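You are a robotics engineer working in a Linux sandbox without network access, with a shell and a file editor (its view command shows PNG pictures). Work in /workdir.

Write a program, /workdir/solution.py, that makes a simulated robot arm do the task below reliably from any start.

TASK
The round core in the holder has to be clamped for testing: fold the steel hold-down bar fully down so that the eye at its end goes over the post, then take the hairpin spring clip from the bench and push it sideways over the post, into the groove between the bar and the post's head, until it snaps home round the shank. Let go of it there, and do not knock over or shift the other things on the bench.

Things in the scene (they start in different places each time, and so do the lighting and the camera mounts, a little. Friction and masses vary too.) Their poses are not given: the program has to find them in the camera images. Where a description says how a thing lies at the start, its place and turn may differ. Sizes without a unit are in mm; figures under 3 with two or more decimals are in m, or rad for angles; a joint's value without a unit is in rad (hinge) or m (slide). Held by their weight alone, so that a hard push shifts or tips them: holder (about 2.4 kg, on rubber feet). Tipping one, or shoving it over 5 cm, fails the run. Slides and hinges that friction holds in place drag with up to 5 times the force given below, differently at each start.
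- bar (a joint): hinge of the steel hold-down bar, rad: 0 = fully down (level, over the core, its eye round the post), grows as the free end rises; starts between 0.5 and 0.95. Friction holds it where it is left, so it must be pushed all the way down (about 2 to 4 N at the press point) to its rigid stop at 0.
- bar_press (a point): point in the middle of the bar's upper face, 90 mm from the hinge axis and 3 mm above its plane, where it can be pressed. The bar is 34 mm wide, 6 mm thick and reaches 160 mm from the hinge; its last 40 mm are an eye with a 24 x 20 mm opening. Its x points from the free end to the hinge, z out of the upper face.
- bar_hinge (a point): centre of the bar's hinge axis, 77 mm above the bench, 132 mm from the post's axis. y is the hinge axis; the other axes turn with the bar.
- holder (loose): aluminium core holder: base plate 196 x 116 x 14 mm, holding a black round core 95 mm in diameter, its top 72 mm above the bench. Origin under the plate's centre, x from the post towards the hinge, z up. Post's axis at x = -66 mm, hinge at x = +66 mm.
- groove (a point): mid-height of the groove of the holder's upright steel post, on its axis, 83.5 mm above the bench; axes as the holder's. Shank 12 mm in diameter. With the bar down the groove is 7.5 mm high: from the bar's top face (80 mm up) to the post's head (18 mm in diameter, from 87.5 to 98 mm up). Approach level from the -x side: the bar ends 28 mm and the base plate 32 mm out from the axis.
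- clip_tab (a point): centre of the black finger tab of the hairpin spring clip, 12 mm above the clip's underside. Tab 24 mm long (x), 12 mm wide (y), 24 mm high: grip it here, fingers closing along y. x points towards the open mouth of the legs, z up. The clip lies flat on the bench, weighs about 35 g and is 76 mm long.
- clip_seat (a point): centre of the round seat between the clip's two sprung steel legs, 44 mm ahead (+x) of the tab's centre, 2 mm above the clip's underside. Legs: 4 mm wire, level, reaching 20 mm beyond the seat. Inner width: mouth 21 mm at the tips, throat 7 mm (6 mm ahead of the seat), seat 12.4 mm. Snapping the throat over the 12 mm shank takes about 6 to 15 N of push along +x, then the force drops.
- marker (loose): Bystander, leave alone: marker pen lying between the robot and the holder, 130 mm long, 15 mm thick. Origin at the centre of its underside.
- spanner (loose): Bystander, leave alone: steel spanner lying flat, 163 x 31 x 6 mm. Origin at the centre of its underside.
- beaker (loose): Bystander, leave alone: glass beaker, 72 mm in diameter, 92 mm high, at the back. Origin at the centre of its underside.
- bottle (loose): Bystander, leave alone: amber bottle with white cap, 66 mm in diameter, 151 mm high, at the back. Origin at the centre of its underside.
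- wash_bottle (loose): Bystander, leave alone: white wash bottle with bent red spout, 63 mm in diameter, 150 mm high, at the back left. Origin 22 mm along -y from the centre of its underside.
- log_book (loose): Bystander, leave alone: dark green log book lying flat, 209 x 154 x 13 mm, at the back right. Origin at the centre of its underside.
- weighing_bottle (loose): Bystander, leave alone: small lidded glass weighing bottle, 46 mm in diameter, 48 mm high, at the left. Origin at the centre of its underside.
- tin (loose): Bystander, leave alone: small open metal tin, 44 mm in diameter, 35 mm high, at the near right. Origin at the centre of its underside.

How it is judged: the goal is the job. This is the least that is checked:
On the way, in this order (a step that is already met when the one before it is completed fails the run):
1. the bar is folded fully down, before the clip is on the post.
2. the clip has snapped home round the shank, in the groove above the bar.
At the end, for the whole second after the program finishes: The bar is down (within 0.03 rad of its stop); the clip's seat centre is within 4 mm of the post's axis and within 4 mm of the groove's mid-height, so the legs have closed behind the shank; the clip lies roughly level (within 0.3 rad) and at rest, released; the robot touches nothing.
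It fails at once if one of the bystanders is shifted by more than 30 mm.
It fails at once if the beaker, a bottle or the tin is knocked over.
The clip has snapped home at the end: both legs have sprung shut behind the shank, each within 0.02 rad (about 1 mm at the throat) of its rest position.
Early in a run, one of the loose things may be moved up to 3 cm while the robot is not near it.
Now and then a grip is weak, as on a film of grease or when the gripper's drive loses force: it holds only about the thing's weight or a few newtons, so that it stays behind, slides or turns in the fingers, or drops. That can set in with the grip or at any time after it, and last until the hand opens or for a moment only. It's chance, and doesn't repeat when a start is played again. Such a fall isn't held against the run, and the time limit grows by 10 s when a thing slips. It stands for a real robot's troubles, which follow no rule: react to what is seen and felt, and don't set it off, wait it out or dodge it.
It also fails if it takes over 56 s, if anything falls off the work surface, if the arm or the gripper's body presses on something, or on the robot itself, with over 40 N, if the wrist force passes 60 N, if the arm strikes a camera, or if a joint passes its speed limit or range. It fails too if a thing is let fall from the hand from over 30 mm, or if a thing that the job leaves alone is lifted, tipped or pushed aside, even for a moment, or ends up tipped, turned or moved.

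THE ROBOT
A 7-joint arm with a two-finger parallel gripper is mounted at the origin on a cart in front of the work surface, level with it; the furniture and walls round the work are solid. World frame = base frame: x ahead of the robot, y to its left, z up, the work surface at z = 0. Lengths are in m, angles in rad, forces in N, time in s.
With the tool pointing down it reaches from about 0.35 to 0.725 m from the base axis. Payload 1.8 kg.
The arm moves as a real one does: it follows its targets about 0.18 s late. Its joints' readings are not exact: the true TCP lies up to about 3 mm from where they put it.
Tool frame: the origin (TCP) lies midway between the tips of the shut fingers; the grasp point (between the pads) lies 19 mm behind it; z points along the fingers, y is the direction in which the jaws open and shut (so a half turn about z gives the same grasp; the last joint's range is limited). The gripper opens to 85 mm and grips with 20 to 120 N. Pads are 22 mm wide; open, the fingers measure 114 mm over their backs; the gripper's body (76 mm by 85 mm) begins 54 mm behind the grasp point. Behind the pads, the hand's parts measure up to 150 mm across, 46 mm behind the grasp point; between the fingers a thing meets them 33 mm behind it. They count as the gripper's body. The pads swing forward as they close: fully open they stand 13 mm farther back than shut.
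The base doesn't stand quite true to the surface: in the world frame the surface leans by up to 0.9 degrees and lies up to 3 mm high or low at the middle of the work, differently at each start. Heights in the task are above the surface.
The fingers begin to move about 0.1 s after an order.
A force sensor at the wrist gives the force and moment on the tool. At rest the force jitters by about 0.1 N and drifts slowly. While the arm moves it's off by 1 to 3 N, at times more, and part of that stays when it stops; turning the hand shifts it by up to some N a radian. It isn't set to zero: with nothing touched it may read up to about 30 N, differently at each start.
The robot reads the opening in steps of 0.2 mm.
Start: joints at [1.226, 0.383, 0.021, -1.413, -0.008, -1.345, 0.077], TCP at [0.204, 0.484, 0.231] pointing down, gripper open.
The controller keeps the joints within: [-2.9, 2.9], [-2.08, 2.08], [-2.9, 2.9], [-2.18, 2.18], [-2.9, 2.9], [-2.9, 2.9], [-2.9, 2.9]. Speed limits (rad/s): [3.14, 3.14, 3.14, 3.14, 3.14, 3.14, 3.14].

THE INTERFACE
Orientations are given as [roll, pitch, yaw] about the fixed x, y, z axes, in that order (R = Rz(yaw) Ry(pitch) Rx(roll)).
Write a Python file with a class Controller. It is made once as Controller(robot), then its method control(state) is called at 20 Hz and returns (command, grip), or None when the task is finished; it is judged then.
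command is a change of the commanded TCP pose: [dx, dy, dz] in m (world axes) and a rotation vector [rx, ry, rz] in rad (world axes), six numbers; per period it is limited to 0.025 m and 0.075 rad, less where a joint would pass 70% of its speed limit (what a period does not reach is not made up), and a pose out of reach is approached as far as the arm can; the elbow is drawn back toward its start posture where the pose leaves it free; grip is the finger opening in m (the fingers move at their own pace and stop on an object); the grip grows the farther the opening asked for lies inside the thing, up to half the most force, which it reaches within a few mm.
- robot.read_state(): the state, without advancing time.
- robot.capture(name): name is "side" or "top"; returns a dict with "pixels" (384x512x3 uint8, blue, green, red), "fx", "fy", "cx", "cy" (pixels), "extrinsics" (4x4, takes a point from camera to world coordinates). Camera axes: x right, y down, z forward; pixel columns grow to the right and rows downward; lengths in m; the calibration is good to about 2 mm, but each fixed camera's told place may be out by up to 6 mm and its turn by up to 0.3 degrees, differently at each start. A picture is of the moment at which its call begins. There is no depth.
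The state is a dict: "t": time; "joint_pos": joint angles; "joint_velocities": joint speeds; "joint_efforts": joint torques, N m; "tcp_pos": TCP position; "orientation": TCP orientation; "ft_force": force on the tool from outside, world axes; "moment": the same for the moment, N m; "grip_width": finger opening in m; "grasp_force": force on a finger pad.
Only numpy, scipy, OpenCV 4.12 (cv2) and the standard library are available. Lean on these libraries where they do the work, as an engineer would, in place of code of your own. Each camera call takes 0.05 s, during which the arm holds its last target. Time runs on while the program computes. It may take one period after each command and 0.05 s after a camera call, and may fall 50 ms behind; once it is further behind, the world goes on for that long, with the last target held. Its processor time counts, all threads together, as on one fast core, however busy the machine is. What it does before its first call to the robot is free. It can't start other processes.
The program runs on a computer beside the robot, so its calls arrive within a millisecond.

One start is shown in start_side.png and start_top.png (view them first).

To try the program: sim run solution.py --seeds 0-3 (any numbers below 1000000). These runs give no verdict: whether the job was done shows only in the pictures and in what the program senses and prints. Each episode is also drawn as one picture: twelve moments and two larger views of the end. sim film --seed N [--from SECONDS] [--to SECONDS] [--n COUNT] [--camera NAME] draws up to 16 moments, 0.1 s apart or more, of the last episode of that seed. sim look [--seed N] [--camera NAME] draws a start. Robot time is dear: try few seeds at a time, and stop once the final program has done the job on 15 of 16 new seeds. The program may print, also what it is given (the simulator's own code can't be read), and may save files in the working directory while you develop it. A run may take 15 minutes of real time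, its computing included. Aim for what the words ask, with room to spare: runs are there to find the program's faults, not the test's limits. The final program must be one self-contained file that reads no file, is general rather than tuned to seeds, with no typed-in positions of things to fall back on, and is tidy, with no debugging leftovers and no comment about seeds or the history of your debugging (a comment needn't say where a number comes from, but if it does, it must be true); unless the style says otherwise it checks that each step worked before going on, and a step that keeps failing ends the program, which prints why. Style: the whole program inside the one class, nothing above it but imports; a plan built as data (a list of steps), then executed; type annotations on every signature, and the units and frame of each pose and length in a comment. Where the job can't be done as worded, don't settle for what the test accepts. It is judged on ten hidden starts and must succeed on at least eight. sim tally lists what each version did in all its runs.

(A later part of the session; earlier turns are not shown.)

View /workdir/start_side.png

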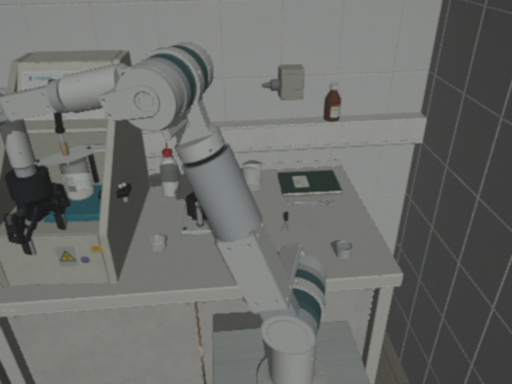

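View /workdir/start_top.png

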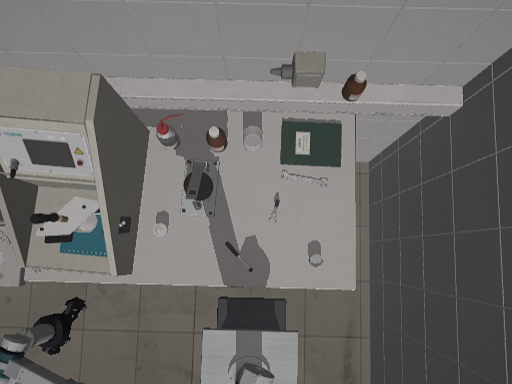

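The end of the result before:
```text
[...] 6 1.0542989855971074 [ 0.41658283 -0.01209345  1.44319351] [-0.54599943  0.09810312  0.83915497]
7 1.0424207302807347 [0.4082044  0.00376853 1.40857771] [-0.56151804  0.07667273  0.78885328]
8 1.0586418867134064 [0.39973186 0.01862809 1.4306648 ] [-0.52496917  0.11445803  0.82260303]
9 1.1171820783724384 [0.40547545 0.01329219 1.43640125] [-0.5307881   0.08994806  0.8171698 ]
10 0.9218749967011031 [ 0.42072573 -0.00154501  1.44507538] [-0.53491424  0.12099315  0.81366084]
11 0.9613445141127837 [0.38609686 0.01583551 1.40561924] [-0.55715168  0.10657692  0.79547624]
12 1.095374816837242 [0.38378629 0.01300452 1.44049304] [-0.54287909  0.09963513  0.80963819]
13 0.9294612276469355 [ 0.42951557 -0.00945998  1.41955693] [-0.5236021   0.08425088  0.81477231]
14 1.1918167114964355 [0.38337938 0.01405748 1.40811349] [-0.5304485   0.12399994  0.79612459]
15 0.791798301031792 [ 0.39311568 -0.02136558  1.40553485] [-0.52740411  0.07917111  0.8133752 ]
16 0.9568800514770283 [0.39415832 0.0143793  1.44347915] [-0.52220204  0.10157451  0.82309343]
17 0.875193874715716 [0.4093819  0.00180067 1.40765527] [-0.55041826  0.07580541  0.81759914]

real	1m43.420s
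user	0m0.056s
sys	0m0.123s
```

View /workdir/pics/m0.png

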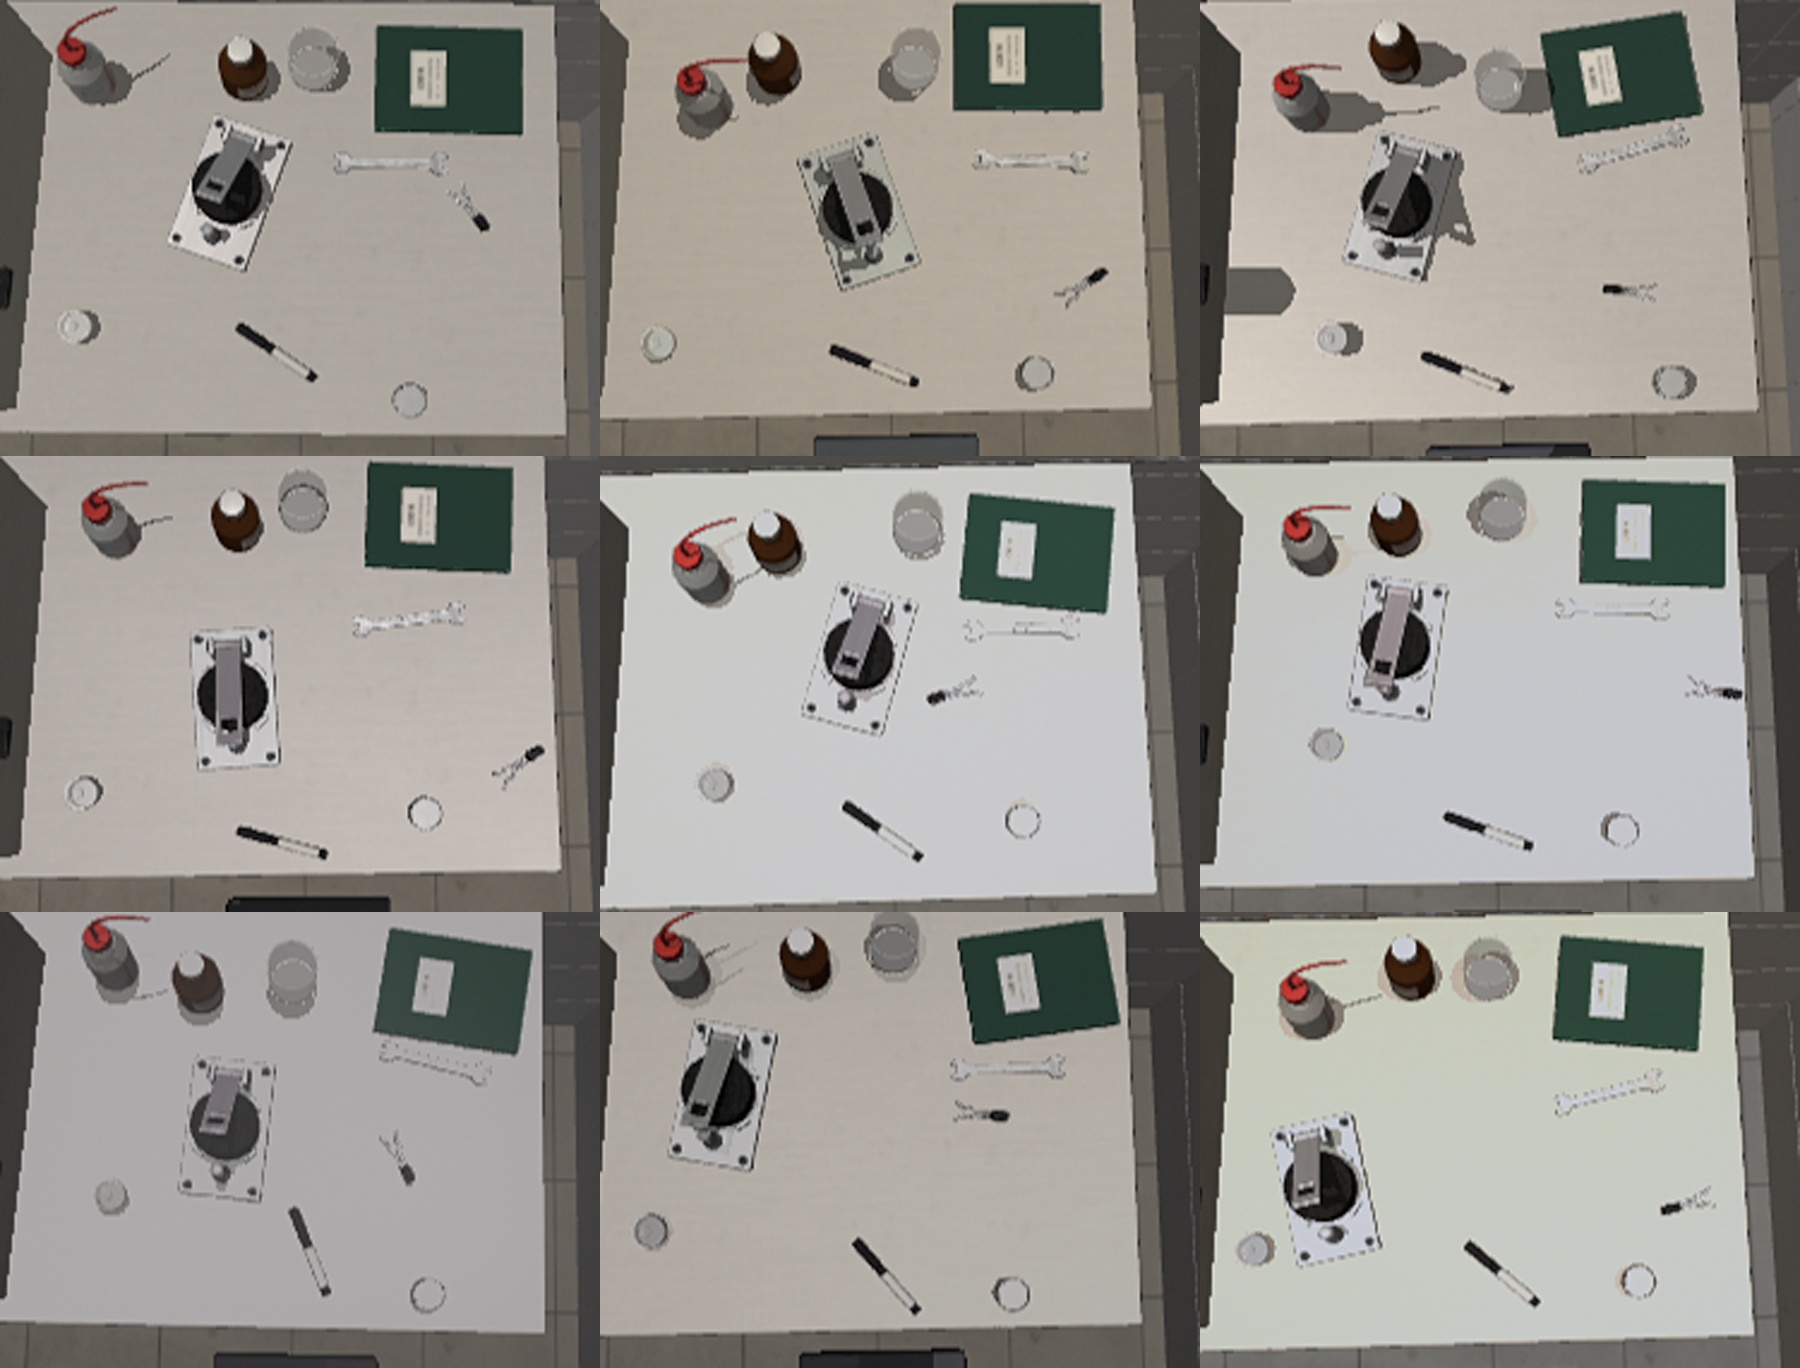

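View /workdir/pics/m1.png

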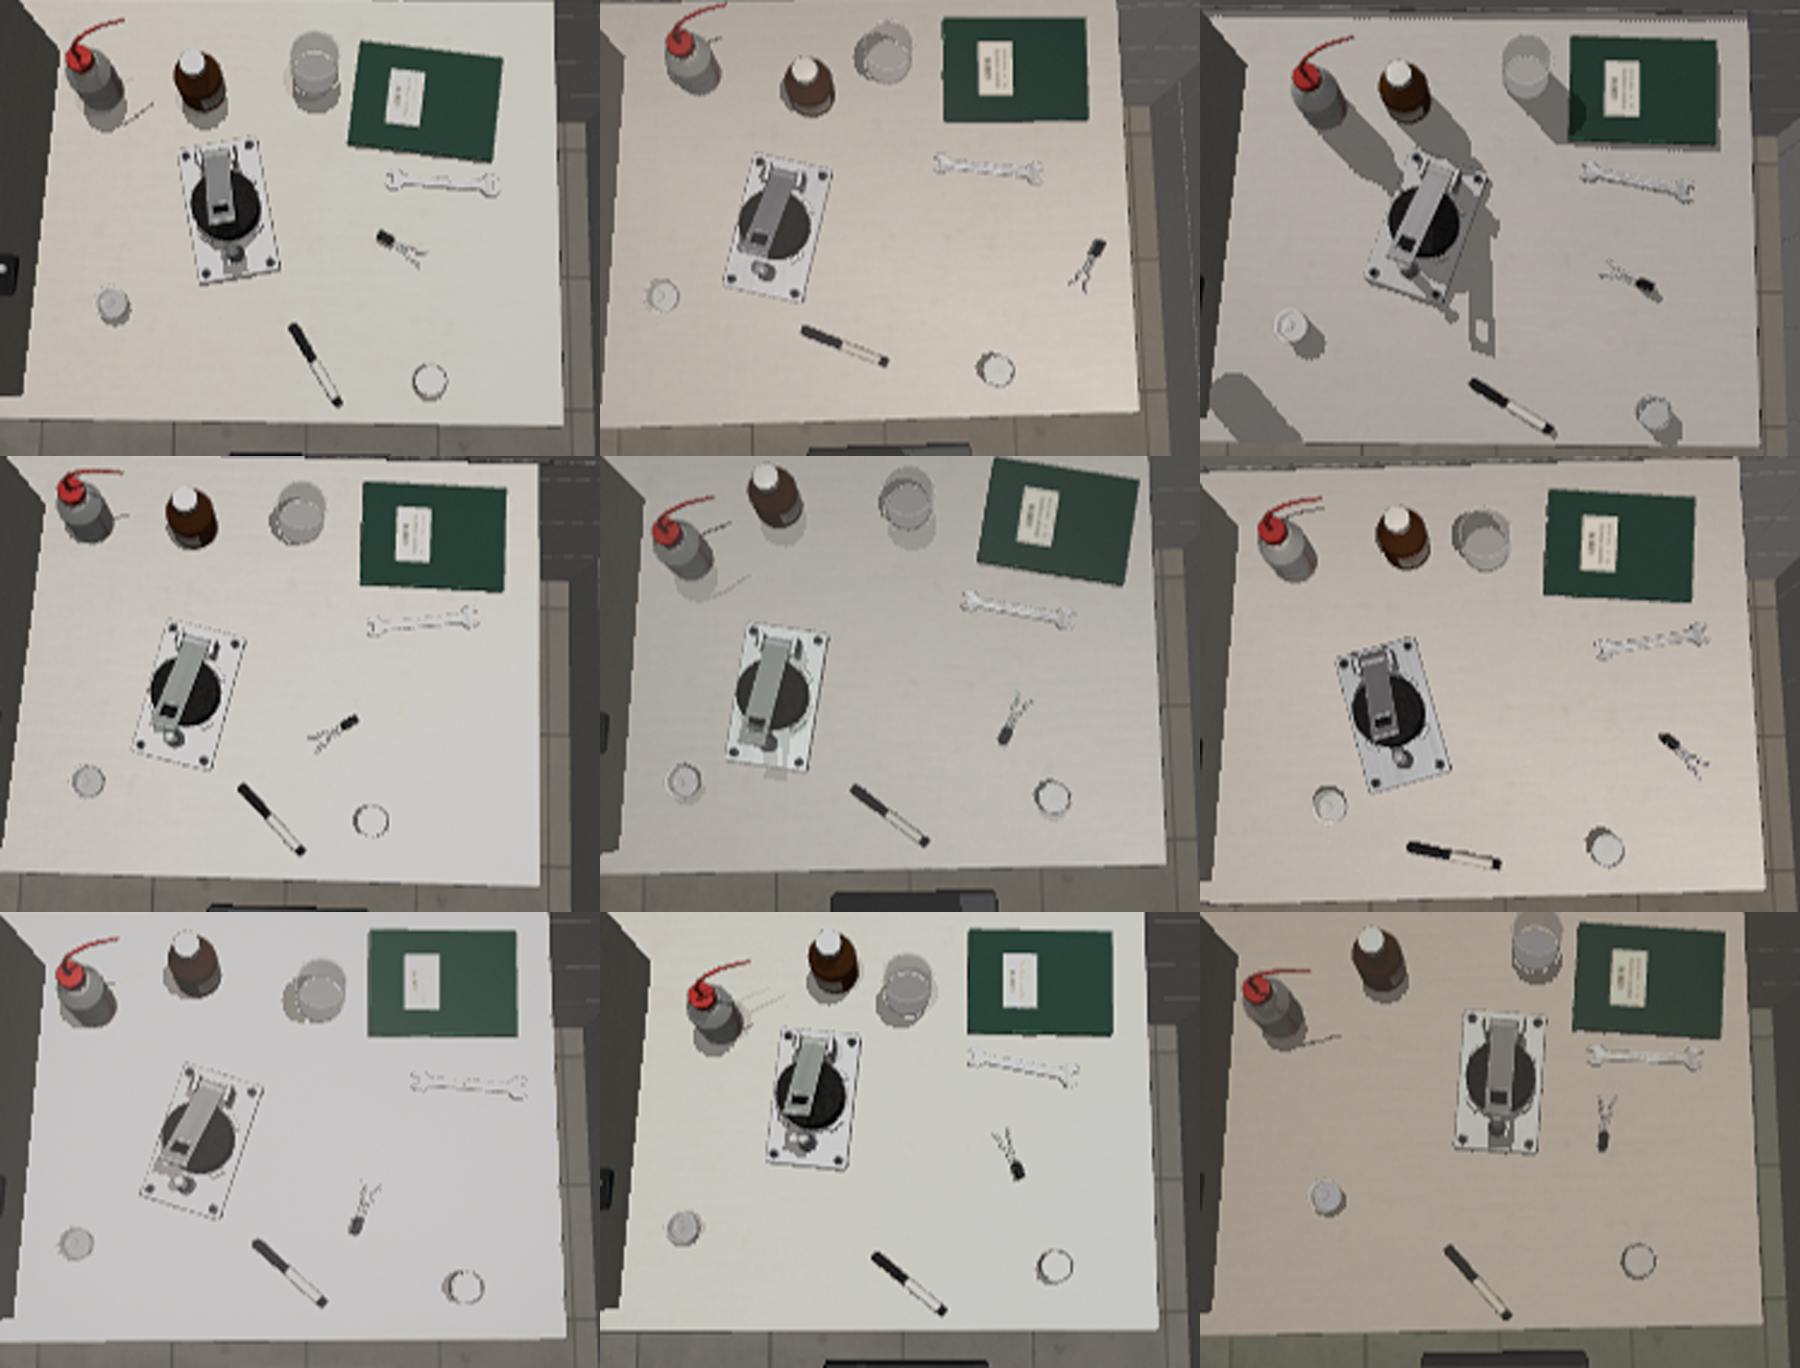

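```bash
cd /workdir; cat > dev/util.py <<'E'
import pickle,cv2,numpy as np
def load(i): return pickle.load(open(f'/workdir/data/st{i}.pkl','rb'))
def proj(c,P):
    E=c['extrinsics'];q=(np.asarray(P)-E[:3,3])@E[:3,:3]
    return np.stack([c['fx']*q[...,0]/q[...,2]+c['cx'],c['fy']*q[...,1]/q[...,2]+c['cy']],-1)
def back(c,uv,z):
    E=c['extrinsics'];d=E[:3,:3]@np.array([(uv[0]-c['cx'])/c['fx'],(uv[1]-c['cy'])/c['fy'],1]);return E[:3,3]+d*(z-E[2,3])/d[2]
def rect(c,ctr,yaw,z,hx,hy,res,img=None):
    a,b=np.meshgrid(np.arange(-hx,hx+1e-9,res),np.arange(hy,-hy-1e-9,-res))
    P=np.stack([ctr[0]+a*np.cos(yaw)-b*np.sin(yaw),ctr[1]+a*np.sin(yaw)+b*np.cos(yaw),np.full_like(a,z)],-1)
    uv=proj(c,P).astype(np.float32)
    return cv2.remap(c['pixels'] if img is None else img,uv[...,0],uv[...,1],cv2.INTER_CUBIC)
E
cat > dev/r.py <<'E'
from util import *
c=load(3)['top'][0]
im=rect(c,(0.55,0.1),0,0,0.45,0.55,0.001)
for x in np.arange(0.1,1.0,0.1):
    u=int((x-0.1)*1000);cv2.line(im,(u,0),(u,1100),(0,255,255),1);cv2.putText(im,'%.1f'%x,(u,15),0,.5,(0,0,255),2)
for y in np.arange(-.4,.7,.1):
    v=int((0.65-y)*1000);cv2.line(im,(0,v),(900,v),(0,255,255),1);cv2.putText(im,'%.1f'%y,(0,v),0,.5,(0,0,255),2)
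cv2.imwrite('/workdir/pics/z.png',im)
pts={0:(482,222),1:(1098,275),2:(1612,290),3:(535,752),4:(937,696),5:(1732,693),6:(407,1175),7:(1000,1114),8:(1670,1208)}
ims=[]
for i,(u,v) in pts.items():
    c=load(i)['top'][0];uv=((u%600)/2.4+130,(v%456)/2.4+110);p=back(c,uv,.02);print(p)
    ims.append(rect(c,p,0,0.002,.08,.08,.0004))
cv2.imwrite('/workdir/pics/z2.png',np.vstack([np.hstack(ims[r*3:r*3+3]) for r in range(3)]))
E
python3 dev/r.py
```

View /workdir/pics/z.png

View /workdir/pics/z2.png

```text
[ 0.58542355 -0.23868526  0.02      ]
[ 0.47092797 -0.27376288  0.02      ]
[ 0.46720388 -0.15055929  0.02      ]
[ 0.4550749  -0.32281573  0.02      ]
[ 0.56196848 -0.05732477  0.02      ]
[ 0.54626482 -0.32696469  0.02      ]
[ 0.50759834 -0.15943219  0.02      ]
[ 0.58605546 -0.16167253  0.02      ]
[ 0.46734353 -0.24312346  0.02      ]
```

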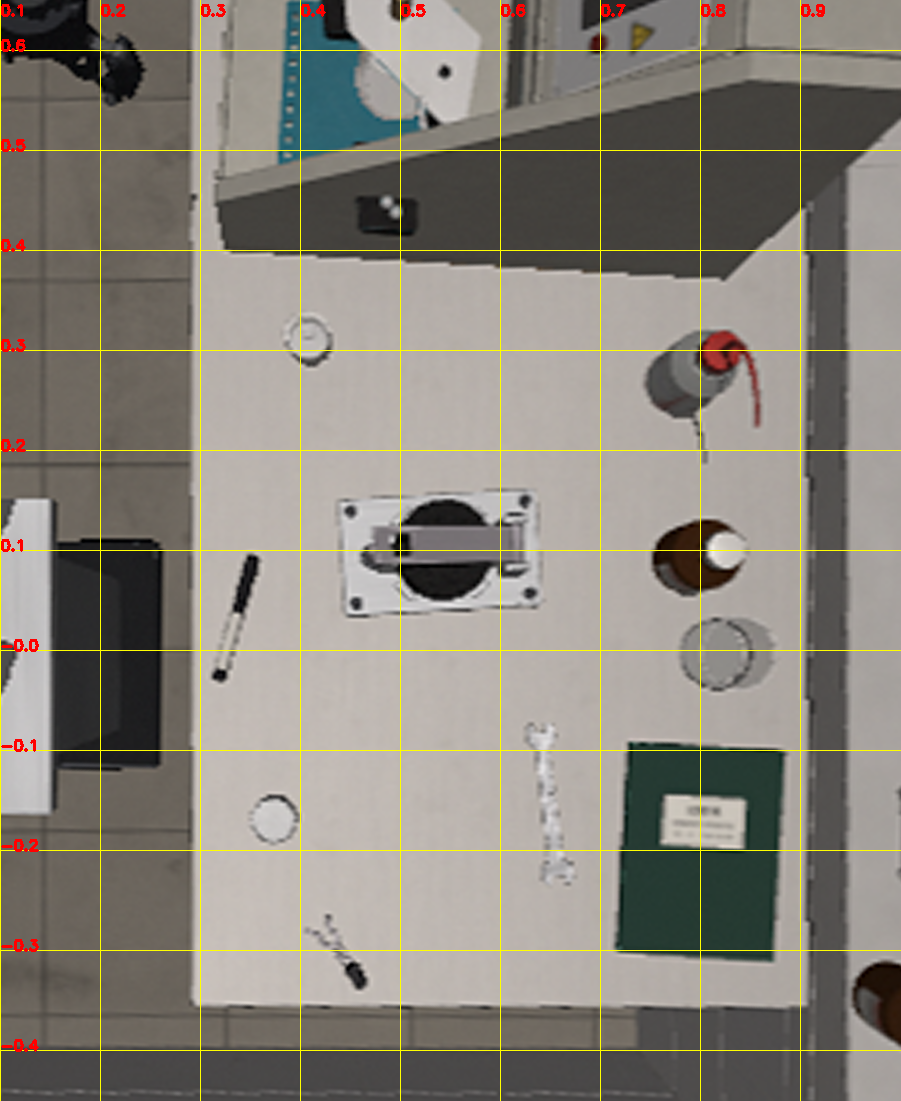

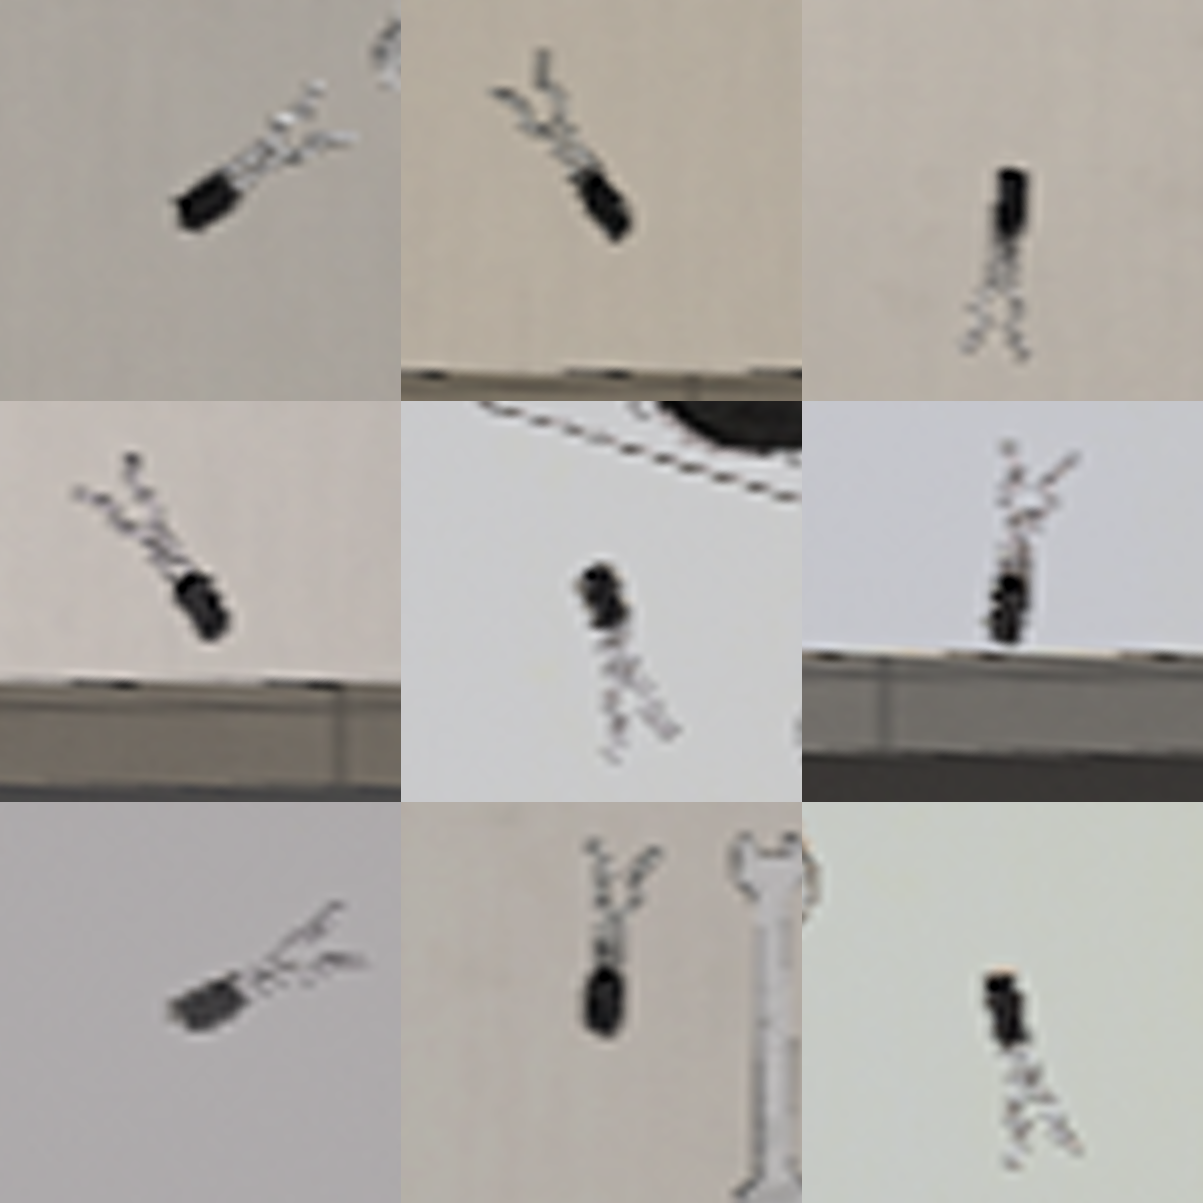

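```bash
cd /workdir; cat > dev/vis.py <<'E'
import cv2
import numpy as np
from scipy import ndimage, optimize
class V:
    BOLTS = np.array([[x, y, 0.018] for x in (-0.087, 0.087) for y in (-0.046, 0.046)])
    @staticmethod
    def _place(points, poses):
        poses = np.asarray(poses, float)[..., None, :]
        c, s = np.cos(poses[..., 2]), np.sin(poses[..., 2])
        x = poses[..., 0] + c * points[:, 0] - s * points[:, 1]
        y = poses[..., 1] + s * points[:, 0] + c * points[:, 1]
        return np.stack([x, y, np.broadcast_to(points[:, 2], x.shape)], -1)
    @staticmethod
    def _project(shot, points):
        pose = shot["extrinsics"]
        local = (points - pose[:3, 3]) @ pose[:3, :3]
        return local[..., :2] / local[..., 2:] * [shot["fx"], shot["fy"]] + [shot["cx"], shot["cy"]]
    @staticmethod
    def _back_project(shot, pixels, height):
        pose = shot["extrinsics"]
        rays = np.c_[(pixels - [shot["cx"], shot["cy"]]) / [shot["fx"], shot["fy"]], np.ones(len(pixels))] @ pose[:3, :3].T
        return pose[:2, 3] + rays[:, :2] * (height - pose[2, 3]) / rays[:, 2:]
    def _sample(self, shot, image, points, poses):
        pixels = self._project(shot, self._place(points, poses))
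        return ndimage.map_coordinates(image, [pixels[..., 1], pixels[..., 0]], order=1)
    @staticmethod
    def _darkness(grey, size):
        around = cv2.morphologyEx(grey, cv2.MORPH_CLOSE, np.ones((size, size), np.uint8))
        return 1.0 - grey / (around + 1.0)
    def _peaks(self, shot, image, height, floor, count):
        rows, cols = np.nonzero((image == cv2.dilate(image, np.ones((7, 7), np.uint8))) & (image > floor))
        spots = self._back_project(shot, np.c_[cols, rows], height)
        reach = np.hypot(*spots.T)
        keep = (reach > 0.3) & (reach < 0.75) & (spots[:, 0] > 0.29)& (np.abs(spots[:, 1]) < 0.38)
        return spots[keep][np.argsort(-image[rows, cols][keep])[:count]]
    @staticmethod
    def _best_pose(score, spots, shifts, yaws):
        grid = np.stack(np.meshgrid(shifts, shifts, yaws), -1).reshape(-1, 3)
        poses = (np.c_[spots, np.zeros(len(spots))][:, None] + grid).reshape(-1, 3)
        sc=score(poses)
        start = poses[np.argmax(sc)]
        V.alls=np.sort(sc.reshape(len(spots),-1).max(1))[::-1]
        simplex = start + np.vstack([np.zeros(3), np.diag([0.002, 0.002, 0.04])])
        fit = optimize.minimize(lambda pose: -score(pose), start, method="Nelder-Mead",
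                                options={"initial_simplex": simplex, "xatol": 5e-4, "fatol": 1e-3, "maxfev": 80})
        return fit.x, -fit.fun
    def holder(self, shot):
        grey = shot["pixels"].max(axis=2).astype(np.float32)
        big = self._darkness(grey, 41)
        small = cv2.GaussianBlur(self._darkness(grey, 7), (0, 0), 0.9)
        angles = np.radians([50, 70, 90, 110, 130, -50, -70, -90, -110, -130])
        core = np.c_[0.040 * np.cos(angles), 0.040 * np.sin(angles), np.full(10, 0.072)]
        def score(poses):
            return self._sample(shot, small, self.BOLTS, poses).mean(-1) * self._sample(shot, big, core, poses).mean(-1)
        spots = self._peaks(shot, cv2.GaussianBlur(big, (0, 0), 9), 0.072, 0.3, 3)
        return self._best_pose(score, spots, np.linspace(-0.018, 0.018, 10), np.linspace(-0.8, 0.8, 33))
    def clip(self, shot):
        grey8 = cv2.cvtColor(shot["pixels"], cv2.COLOR_BGR2GRAY)
        grey = grey8.astype(np.float32)
        dark = self._darkness(grey, 13)
        smooth = cv2.medianBlur(grey8, 9).astype(np.float32)
        wire = cv2.GaussianBlur(np.minimum(np.abs(grey - smooth) / (smooth + 1.0), 0.25), (0, 0), 0.7)
        tab = np.array([[x, y, 0.014] for x in (-0.010, -0.003, 0.003, 0.010) for y in (-0.004, 0.004)])
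        rim = np.array([[x, y, 0.014] for x in (-0.008, 0.008) for y in (-0.012, 0.012)] + [[-0.018, 0, 0.014], [0.018, 0, 0.014]])
        leg = [(0.024, 0.004), (0.031, 0.005), (0.038, 0.006), (0.044, 0.008), (0.050, 0.006), (0.056, 0.009), (0.062, 0.012)]
        legs = np.array([[x, s * y, 0.002] for x, y in leg for s in (-1, 1)])
        clear = np.array([[x, s * (y + 0.010), 0.002] for x, y in leg[1::2] for s in (-1, 1)] + [[0.075,0,0.002]])
        def score(poses):
            block = self._sample(shot, dark, tab, poses).mean(-1) - self._sample(shot, dark, rim, poses).mean(-1)
            wires = np.sqrt(self._sample(shot, wire, legs, poses)).mean(-1) - np.sqrt(self._sample(shot, wire, clear, poses)).mean(-1)
            return np.maximum(block, 0)**2 * wires
        spots = self._peaks(shot, cv2.GaussianBlur(dark, (0, 0), 1.5), 0.014, 0.35, 30)
        return self._best_pose(score, spots, np.array([0.0]), np.linspace(-np.pi, np.pi, 72, endpoint=False))
E
cat > dev/t.py <<'E'
from util import *
from vis import V
import time
cv2.setNumThreads(1)
v=V();H=[];C=[];np.set_printoptions(precision=3,suppress=True,linewidth=200)
for i in range(18):
    c=load(i)['top'][0]
    t=time.time();h,hs=v.holder(c);a=V.alls;t1=time.time();p,ps=v.clip(c);t2=time.time()
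    print(i,h,'%.2f'%hs,a,p,'%.3f'%ps,V.alls[:3],len(V.alls),'%.3f %.3f'%(t1-t,t2-t1))
    H.append(rect(c,h,h[2],.018,.12,.075,.0006));C.append(rect(c,p,p[2],.008,.08,.05,.0004))
for n,L in(('z',H),('z2',C)):
    L=[l[:250,:400].copy() for l in L]; L.append(np.mean(L,0).astype(np.uint8));L.append(L[-1].copy())
    for l in L[:-1]:
        cv2.line(l,(0,125),(400,125),(0,255,0),1);cv2.line(l,(200,0),(200,250),(0,255,0),1)
    cv2.imwrite(f'/workdir/pics/{n}.png',np.vstack([np.hstack(L[r*4:r*4+4]) for r in range(5)]))
E
python3 dev/t.py
```

View /workdir/pics/z.png

View /workdir/pics/z2.png

```text
0 [ 0.63   0.116 -0.341] 0.54 [0.515] [ 0.587 -0.238  0.579] 0.135 [0.127 0.059 0.032] 16 0.990 0.056
1 [0.567 0.056 0.313] 0.48 [0.461] [ 0.472 -0.272  2.177] 0.131 [0.086 0.066 0.049] 15 0.048 0.049
2 [ 0.599  0.146 -0.292] 0.51 [0.345] [ 0.47  -0.15  -1.681] 0.100 [0.08  0.071 0.04 ] 22 0.056 0.052
3 [0.538 0.097 0.058] 0.51 [0.456] [ 0.35   0.081 -1.87 ] 0.130 [0.077 0.058 0.046] 13 0.059 0.052
4 [ 0.622  0.05  -0.304] 0.48 [0.471 0.057] [ 0.562 -0.055 -1.301] 0.108 [0.092 0.08  0.027] 12 0.080 0.062
5 [ 0.624  0.147 -0.152] 0.48 [0.447] [ 0.376  0.059 -1.924] 0.078 [0.069 0.046 0.037] 14 0.072 0.057
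6 [ 0.57   0.097 -0.083] 0.33 [0.297] [ 0.51  -0.16   0.476] 0.093 [0.059 0.05  0.019] 10 0.325 0.108
7 [ 0.621  0.225 -0.19 ] 0.51 [0.501 0.071] [ 0.405  0.034 -2.433] 0.143 [0.138 0.099 0.071] 15 0.069 0.029
8 [0.509 0.24  0.194] 0.46 [0.456] [ 0.418  0.034 -2.296] 0.137 [0.124 0.108 0.08 ] 16 0.257 0.039
9 [0.597 0.124 0.185] 0.50 [0.469 0.043] [ 0.558 -0.1   -2.099] 0.139 [0.125 0.076 0.063] 17 0.044 0.037
10 [ 0.567  0.158 -0.25 ] 0.39 [0.37] [ 0.524 -0.297  2.633] 0.112 [0.11  0.047 0.021] 15 0.066 0.123
11 [ 0.581  0.108 -0.33 ] 0.54 [0.244 0.14  0.073] [ 0.502 -0.195  1.172] 0.086 [0.077 0.067 0.052] 20 0.042 0.038
12 [ 0.548  0.156 -0.234] 0.50 [0.449] [ 0.514 -0.073  2.142] 0.169 [0.122 0.083 0.034] 14 0.042 0.033
13 [ 0.539  0.187 -0.17 ] 0.41 [0.382] [ 0.477 -0.131 -0.489] 0.089 [0.081 0.063 0.019] 14 0.145 0.034
14 [0.542 0.161 0.26 ] 0.53 [0.489 0.048] [ 0.496 -0.221 -2.286] 0.125 [0.111 0.105 0.029] 17 0.051 0.040
15 [ 0.565  0.15  -0.325] 0.30 [0.27] [ 0.445 -0.064 -0.347] 0.087 [0.079 0.072 0.029] 10 0.033 0.035
16 [ 0.616  0.129 -0.107] 0.48 [0.45] [ 0.386  0.032 -2.244] 0.147 [0.141 0.104 0.09 ] 14 0.030 0.050
17 [ 0.628  0.006 -0.094] 0.40 [0.374 0.087] [ 0.541 -0.134 -0.142] 0.087 [0.054 0.046 0.03 ] 13 0.049 0.046
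```

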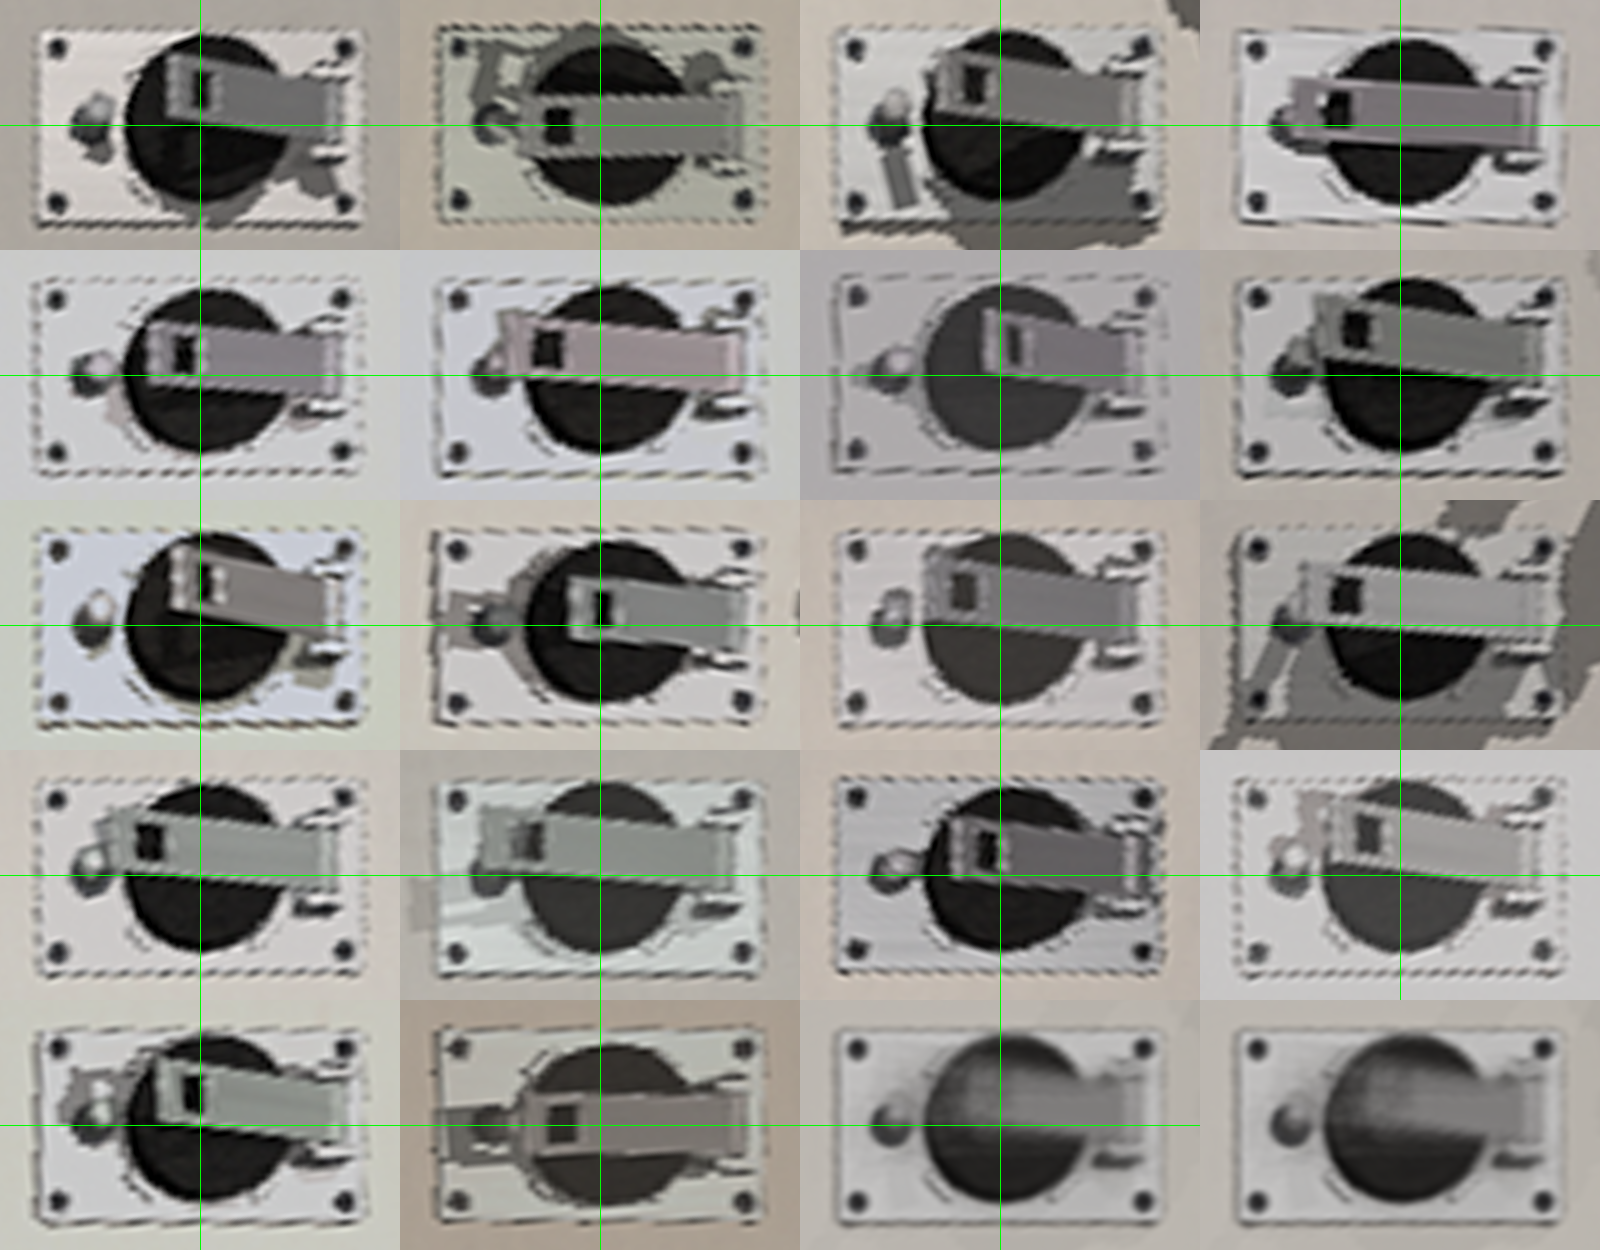

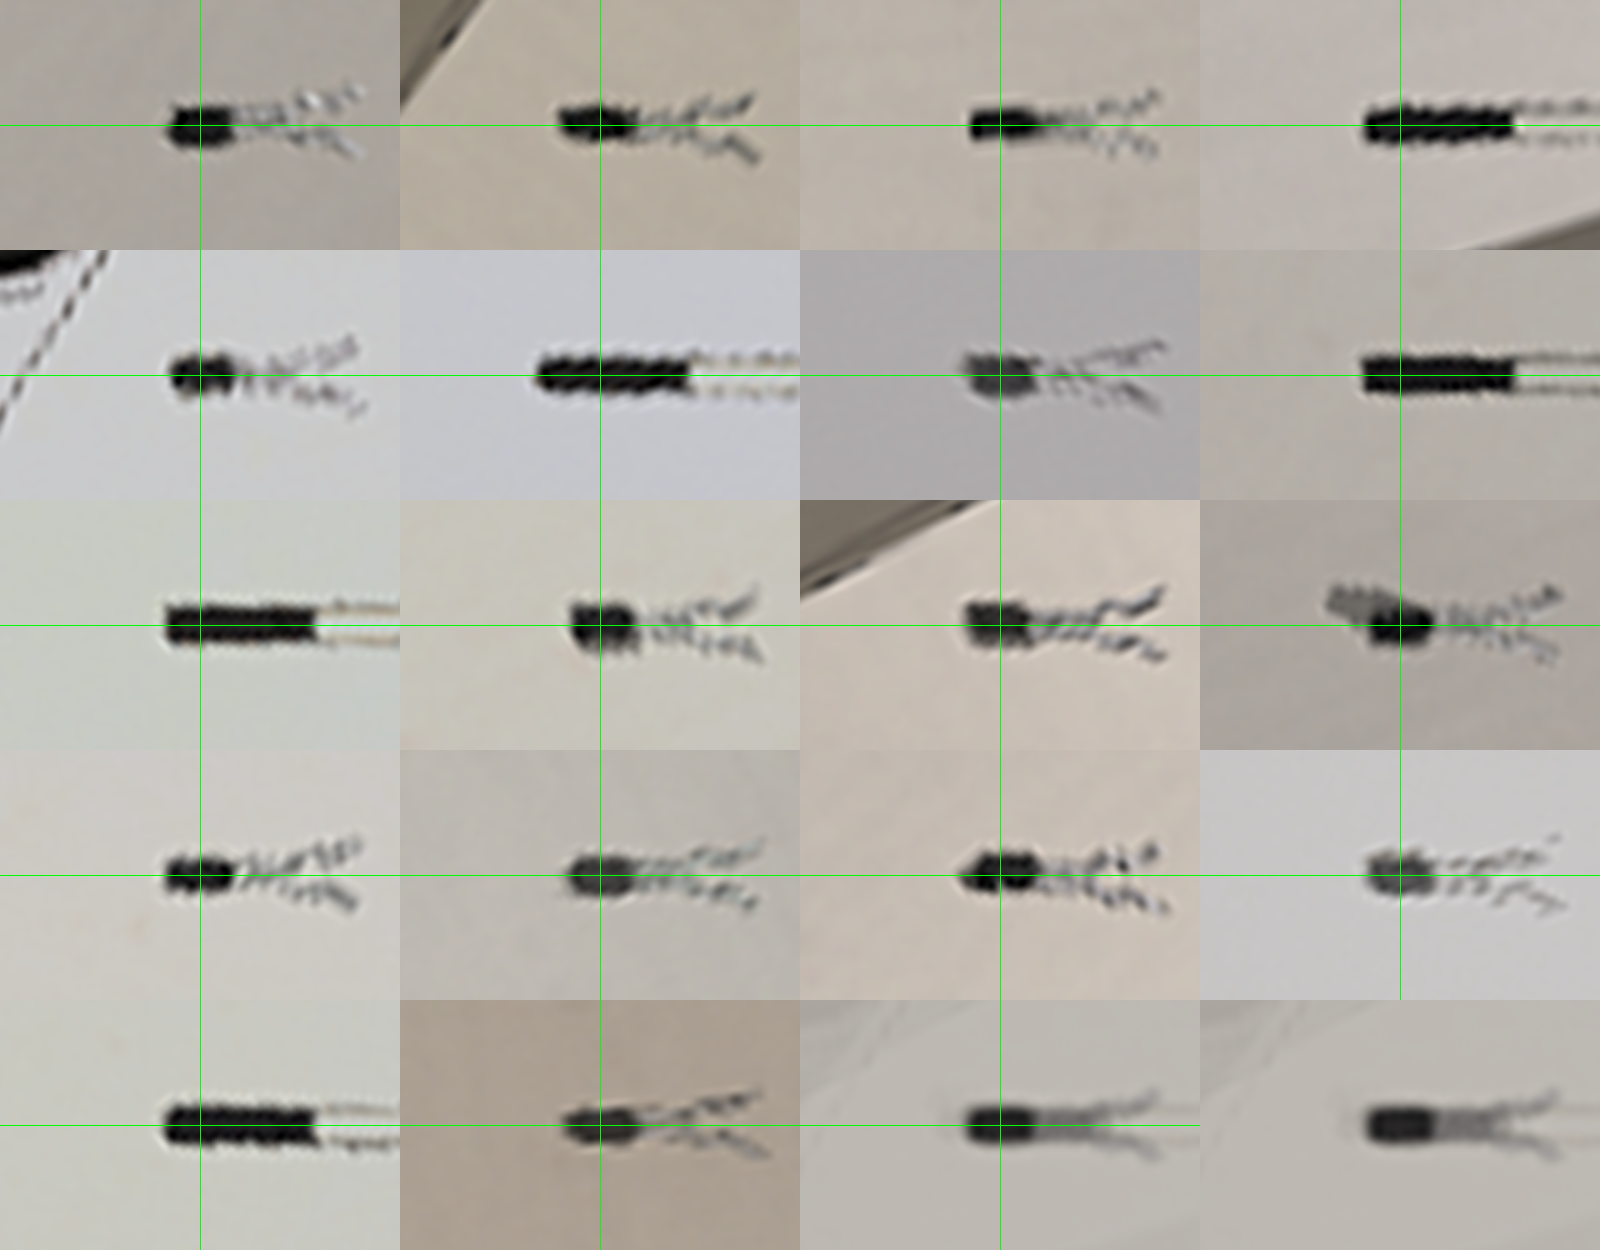

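```bash
cd /workdir; python3 - <<'E'
s=open('dev/vis.py').read()
s=s.replace("(-0.087, 0.087)","(-0.086, 0.086)")
a=s.index("        tab = np.array([[x, y, 0.014]")
s=s[:a]+'''        tab = np.array([[x, y, 0.012] for x in (-0.010, -0.003, 0.003, 0.010) for y in (-0.004, 0.004)])
        rim = np.array([[x, y, 0.012] for x, y in ((-0.020, 0), (0.022, 0), (0, 0.014), (0, -0.014))])
        leg = [(0.022, 0.003), (0.029, 0.004), (0.036, 0.005), (0.044, 0.008), (0.050, 0.006), (0.056, 0.009), (0.062, 0.012)]
        legs = np.array([[x, s * y, 0.002] for x, y in leg for s in (-1, 1)])
        clear = np.array([[x, s * (y + 0.010), 0.002] for x, y in leg[1::2] for s in (-1, 1)] + [[0.074,y,0.002] for y in (-0.007,0,0.007)])
        def score(poses):
            block = self._sample(shot, dark, tab, poses).mean(-1) - self._sample(shot, dark, rim, poses).max(-1)
            wires = np.sqrt(self._sample(shot, wire, legs, poses)).mean(-1) - np.sqrt(self._sample(shot, wire, clear, poses)).mean(-1)
            return np.maximum(block, 0) * wires
        spots = self._peaks(shot, cv2.GaussianBlur(dark, (0, 0), 1.5), 0.012, 0.35, 25)
        pose, sc = self._best_pose(score, spots, np.array([-0.002,0.002]), np.linspace(-np.pi, np.pi, 60, endpoint=False))
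        centre = self._project(shot, np.array([*pose[:2], 0.012]))
        patch = cv2.getRectSubPix(dark, (13, 13), tuple(centre))
        weight = np.clip(patch / patch.max() - 0.55, 0, 0.3)
        centre += np.array(ndimage.center_of_mass(weight))[::-1] - 6
        p0=pose.copy()
        pose[:2] = self._back_project(shot, centre[None], 0.012)[0]
        poses = pose + np.outer(np.linspace(-0.2, 0.2, 41), [0, 0, 1])
        pose=poses[np.argmax(np.sqrt(self._sample(shot, wire, legs, poses)).mean(-1))]
        print(pose-p0)
        return pose, sc
'''
open('dev/vis.py','w').write(s)
E
python3 dev/t.py
```

View /workdir/pics/z2.png

```text
[ 0.002  0.001 -0.01 ]
0 [ 0.629  0.116 -0.34 ] 0.53 [0.515] [ 0.587 -0.238  0.56 ] 0.161 [0.144 0.05  0.046] 16 0.034 0.062
[-0.    -0.001 -0.01 ]
1 [0.568 0.056 0.317] 0.51 [0.477] [ 0.471 -0.273  2.16 ] 0.160 [0.149 0.043 0.038] 15 0.032 0.050
[0.    0.003 0.01 ]
2 [ 0.598  0.146 -0.292] 0.52 [0.347] [ 0.47  -0.151 -1.662] 0.104 [0.085 0.053 0.051] 22 0.034 0.066
[-0.003  0.004  0.02 ]
3 [0.538 0.097 0.059] 0.51 [0.463] [ 0.455 -0.321  2.231] 0.180 [0.115 0.05  0.04 ] 13 0.033 0.053
[0. 0. 0.]
4 [ 0.621  0.049 -0.307] 0.49 [0.475 0.057] [ 0.562 -0.055 -1.306] 0.152 [0.12  0.046 0.044] 12 0.043 0.042
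[ 0.    0.   -0.02]
5 [ 0.624  0.147 -0.157] 0.49 [0.459] [ 0.548 -0.327  1.361] 0.116 [0.096 0.073 0.045] 14 0.030 0.048
[-0.002  0.001  0.02 ]
6 [ 0.571  0.097 -0.084] 0.34 [0.301] [ 0.511 -0.159  0.471] 0.113 [0.104 0.048 0.034] 10 0.032 0.056
[-0.    -0.001  0.   ]
7 [ 0.622  0.225 -0.192] 0.53 [0.521 0.074] [ 0.586 -0.159  1.422] 0.111 [0.102 0.061 0.05 ] 15 0.041 0.050
[-0.001 -0.     0.02 ]
8 [0.509 0.24  0.194] 0.49 [0.479] [ 0.468 -0.244 -1.312] 0.152 [0.124 0.069 0.051] 16 0.030 0.059
[-0.001 -0.     0.02 ]
9 [0.596 0.124 0.19 ] 0.51 [0.491 0.041] [ 0.557 -0.1   -2.084] 0.180 [0.148 0.054 0.042] 17 0.036 0.049
[ 0.003 -0.004 -0.04 ]
10 [ 0.566  0.158 -0.252] 0.40 [0.376] [ 0.524 -0.297  2.641] 0.109 [0.091 0.032 0.032] 15 0.024 0.056
[ 0.     0.003 -0.01 ]
11 [ 0.582  0.108 -0.334] 0.56 [0.247 0.141 0.068] [ 0.502 -0.195  1.148] 0.129 [0.124 0.061 0.049] 20 0.056 0.053
[-0.001 -0.     0.   ]
12 [ 0.548  0.157 -0.227] 0.50 [0.449] [ 0.514 -0.073  2.131] 0.143 [0.115 0.05  0.05 ] 13 0.027 0.041
[-0.001 -0.     0.01 ]
13 [ 0.539  0.187 -0.163] 0.42 [0.39] [ 0.477 -0.131 -0.479] 0.105 [0.091 0.041 0.038] 14 0.031 0.053
[-0.001 -0.001 -0.01 ]
14 [0.542 0.161 0.256] 0.53 [0.497 0.048] [ 0.496 -0.222 -2.299] 0.143 [0.111 0.047 0.035] 17 0.040 0.050
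[ 0.002 -0.001  0.   ]
15 [ 0.564  0.15  -0.326] 0.31 [0.271] [ 0.445 -0.064 -0.347] 0.144 [0.123 0.042 0.033] 10 0.032 0.049
[-0.001  0.001 -0.01 ]
16 [ 0.617  0.129 -0.108] 0.50 [0.454] [ 0.512 -0.162  0.385] 0.195 [0.164 0.068 0.062] 14 0.026 0.043
[0.    0.001 0.01 ]
17 [ 0.628  0.006 -0.095] 0.41 [0.383 0.087] [ 0.542 -0.134 -0.138] 0.125 [0.1   0.047 0.03 ] 13 0.032 0.038
```

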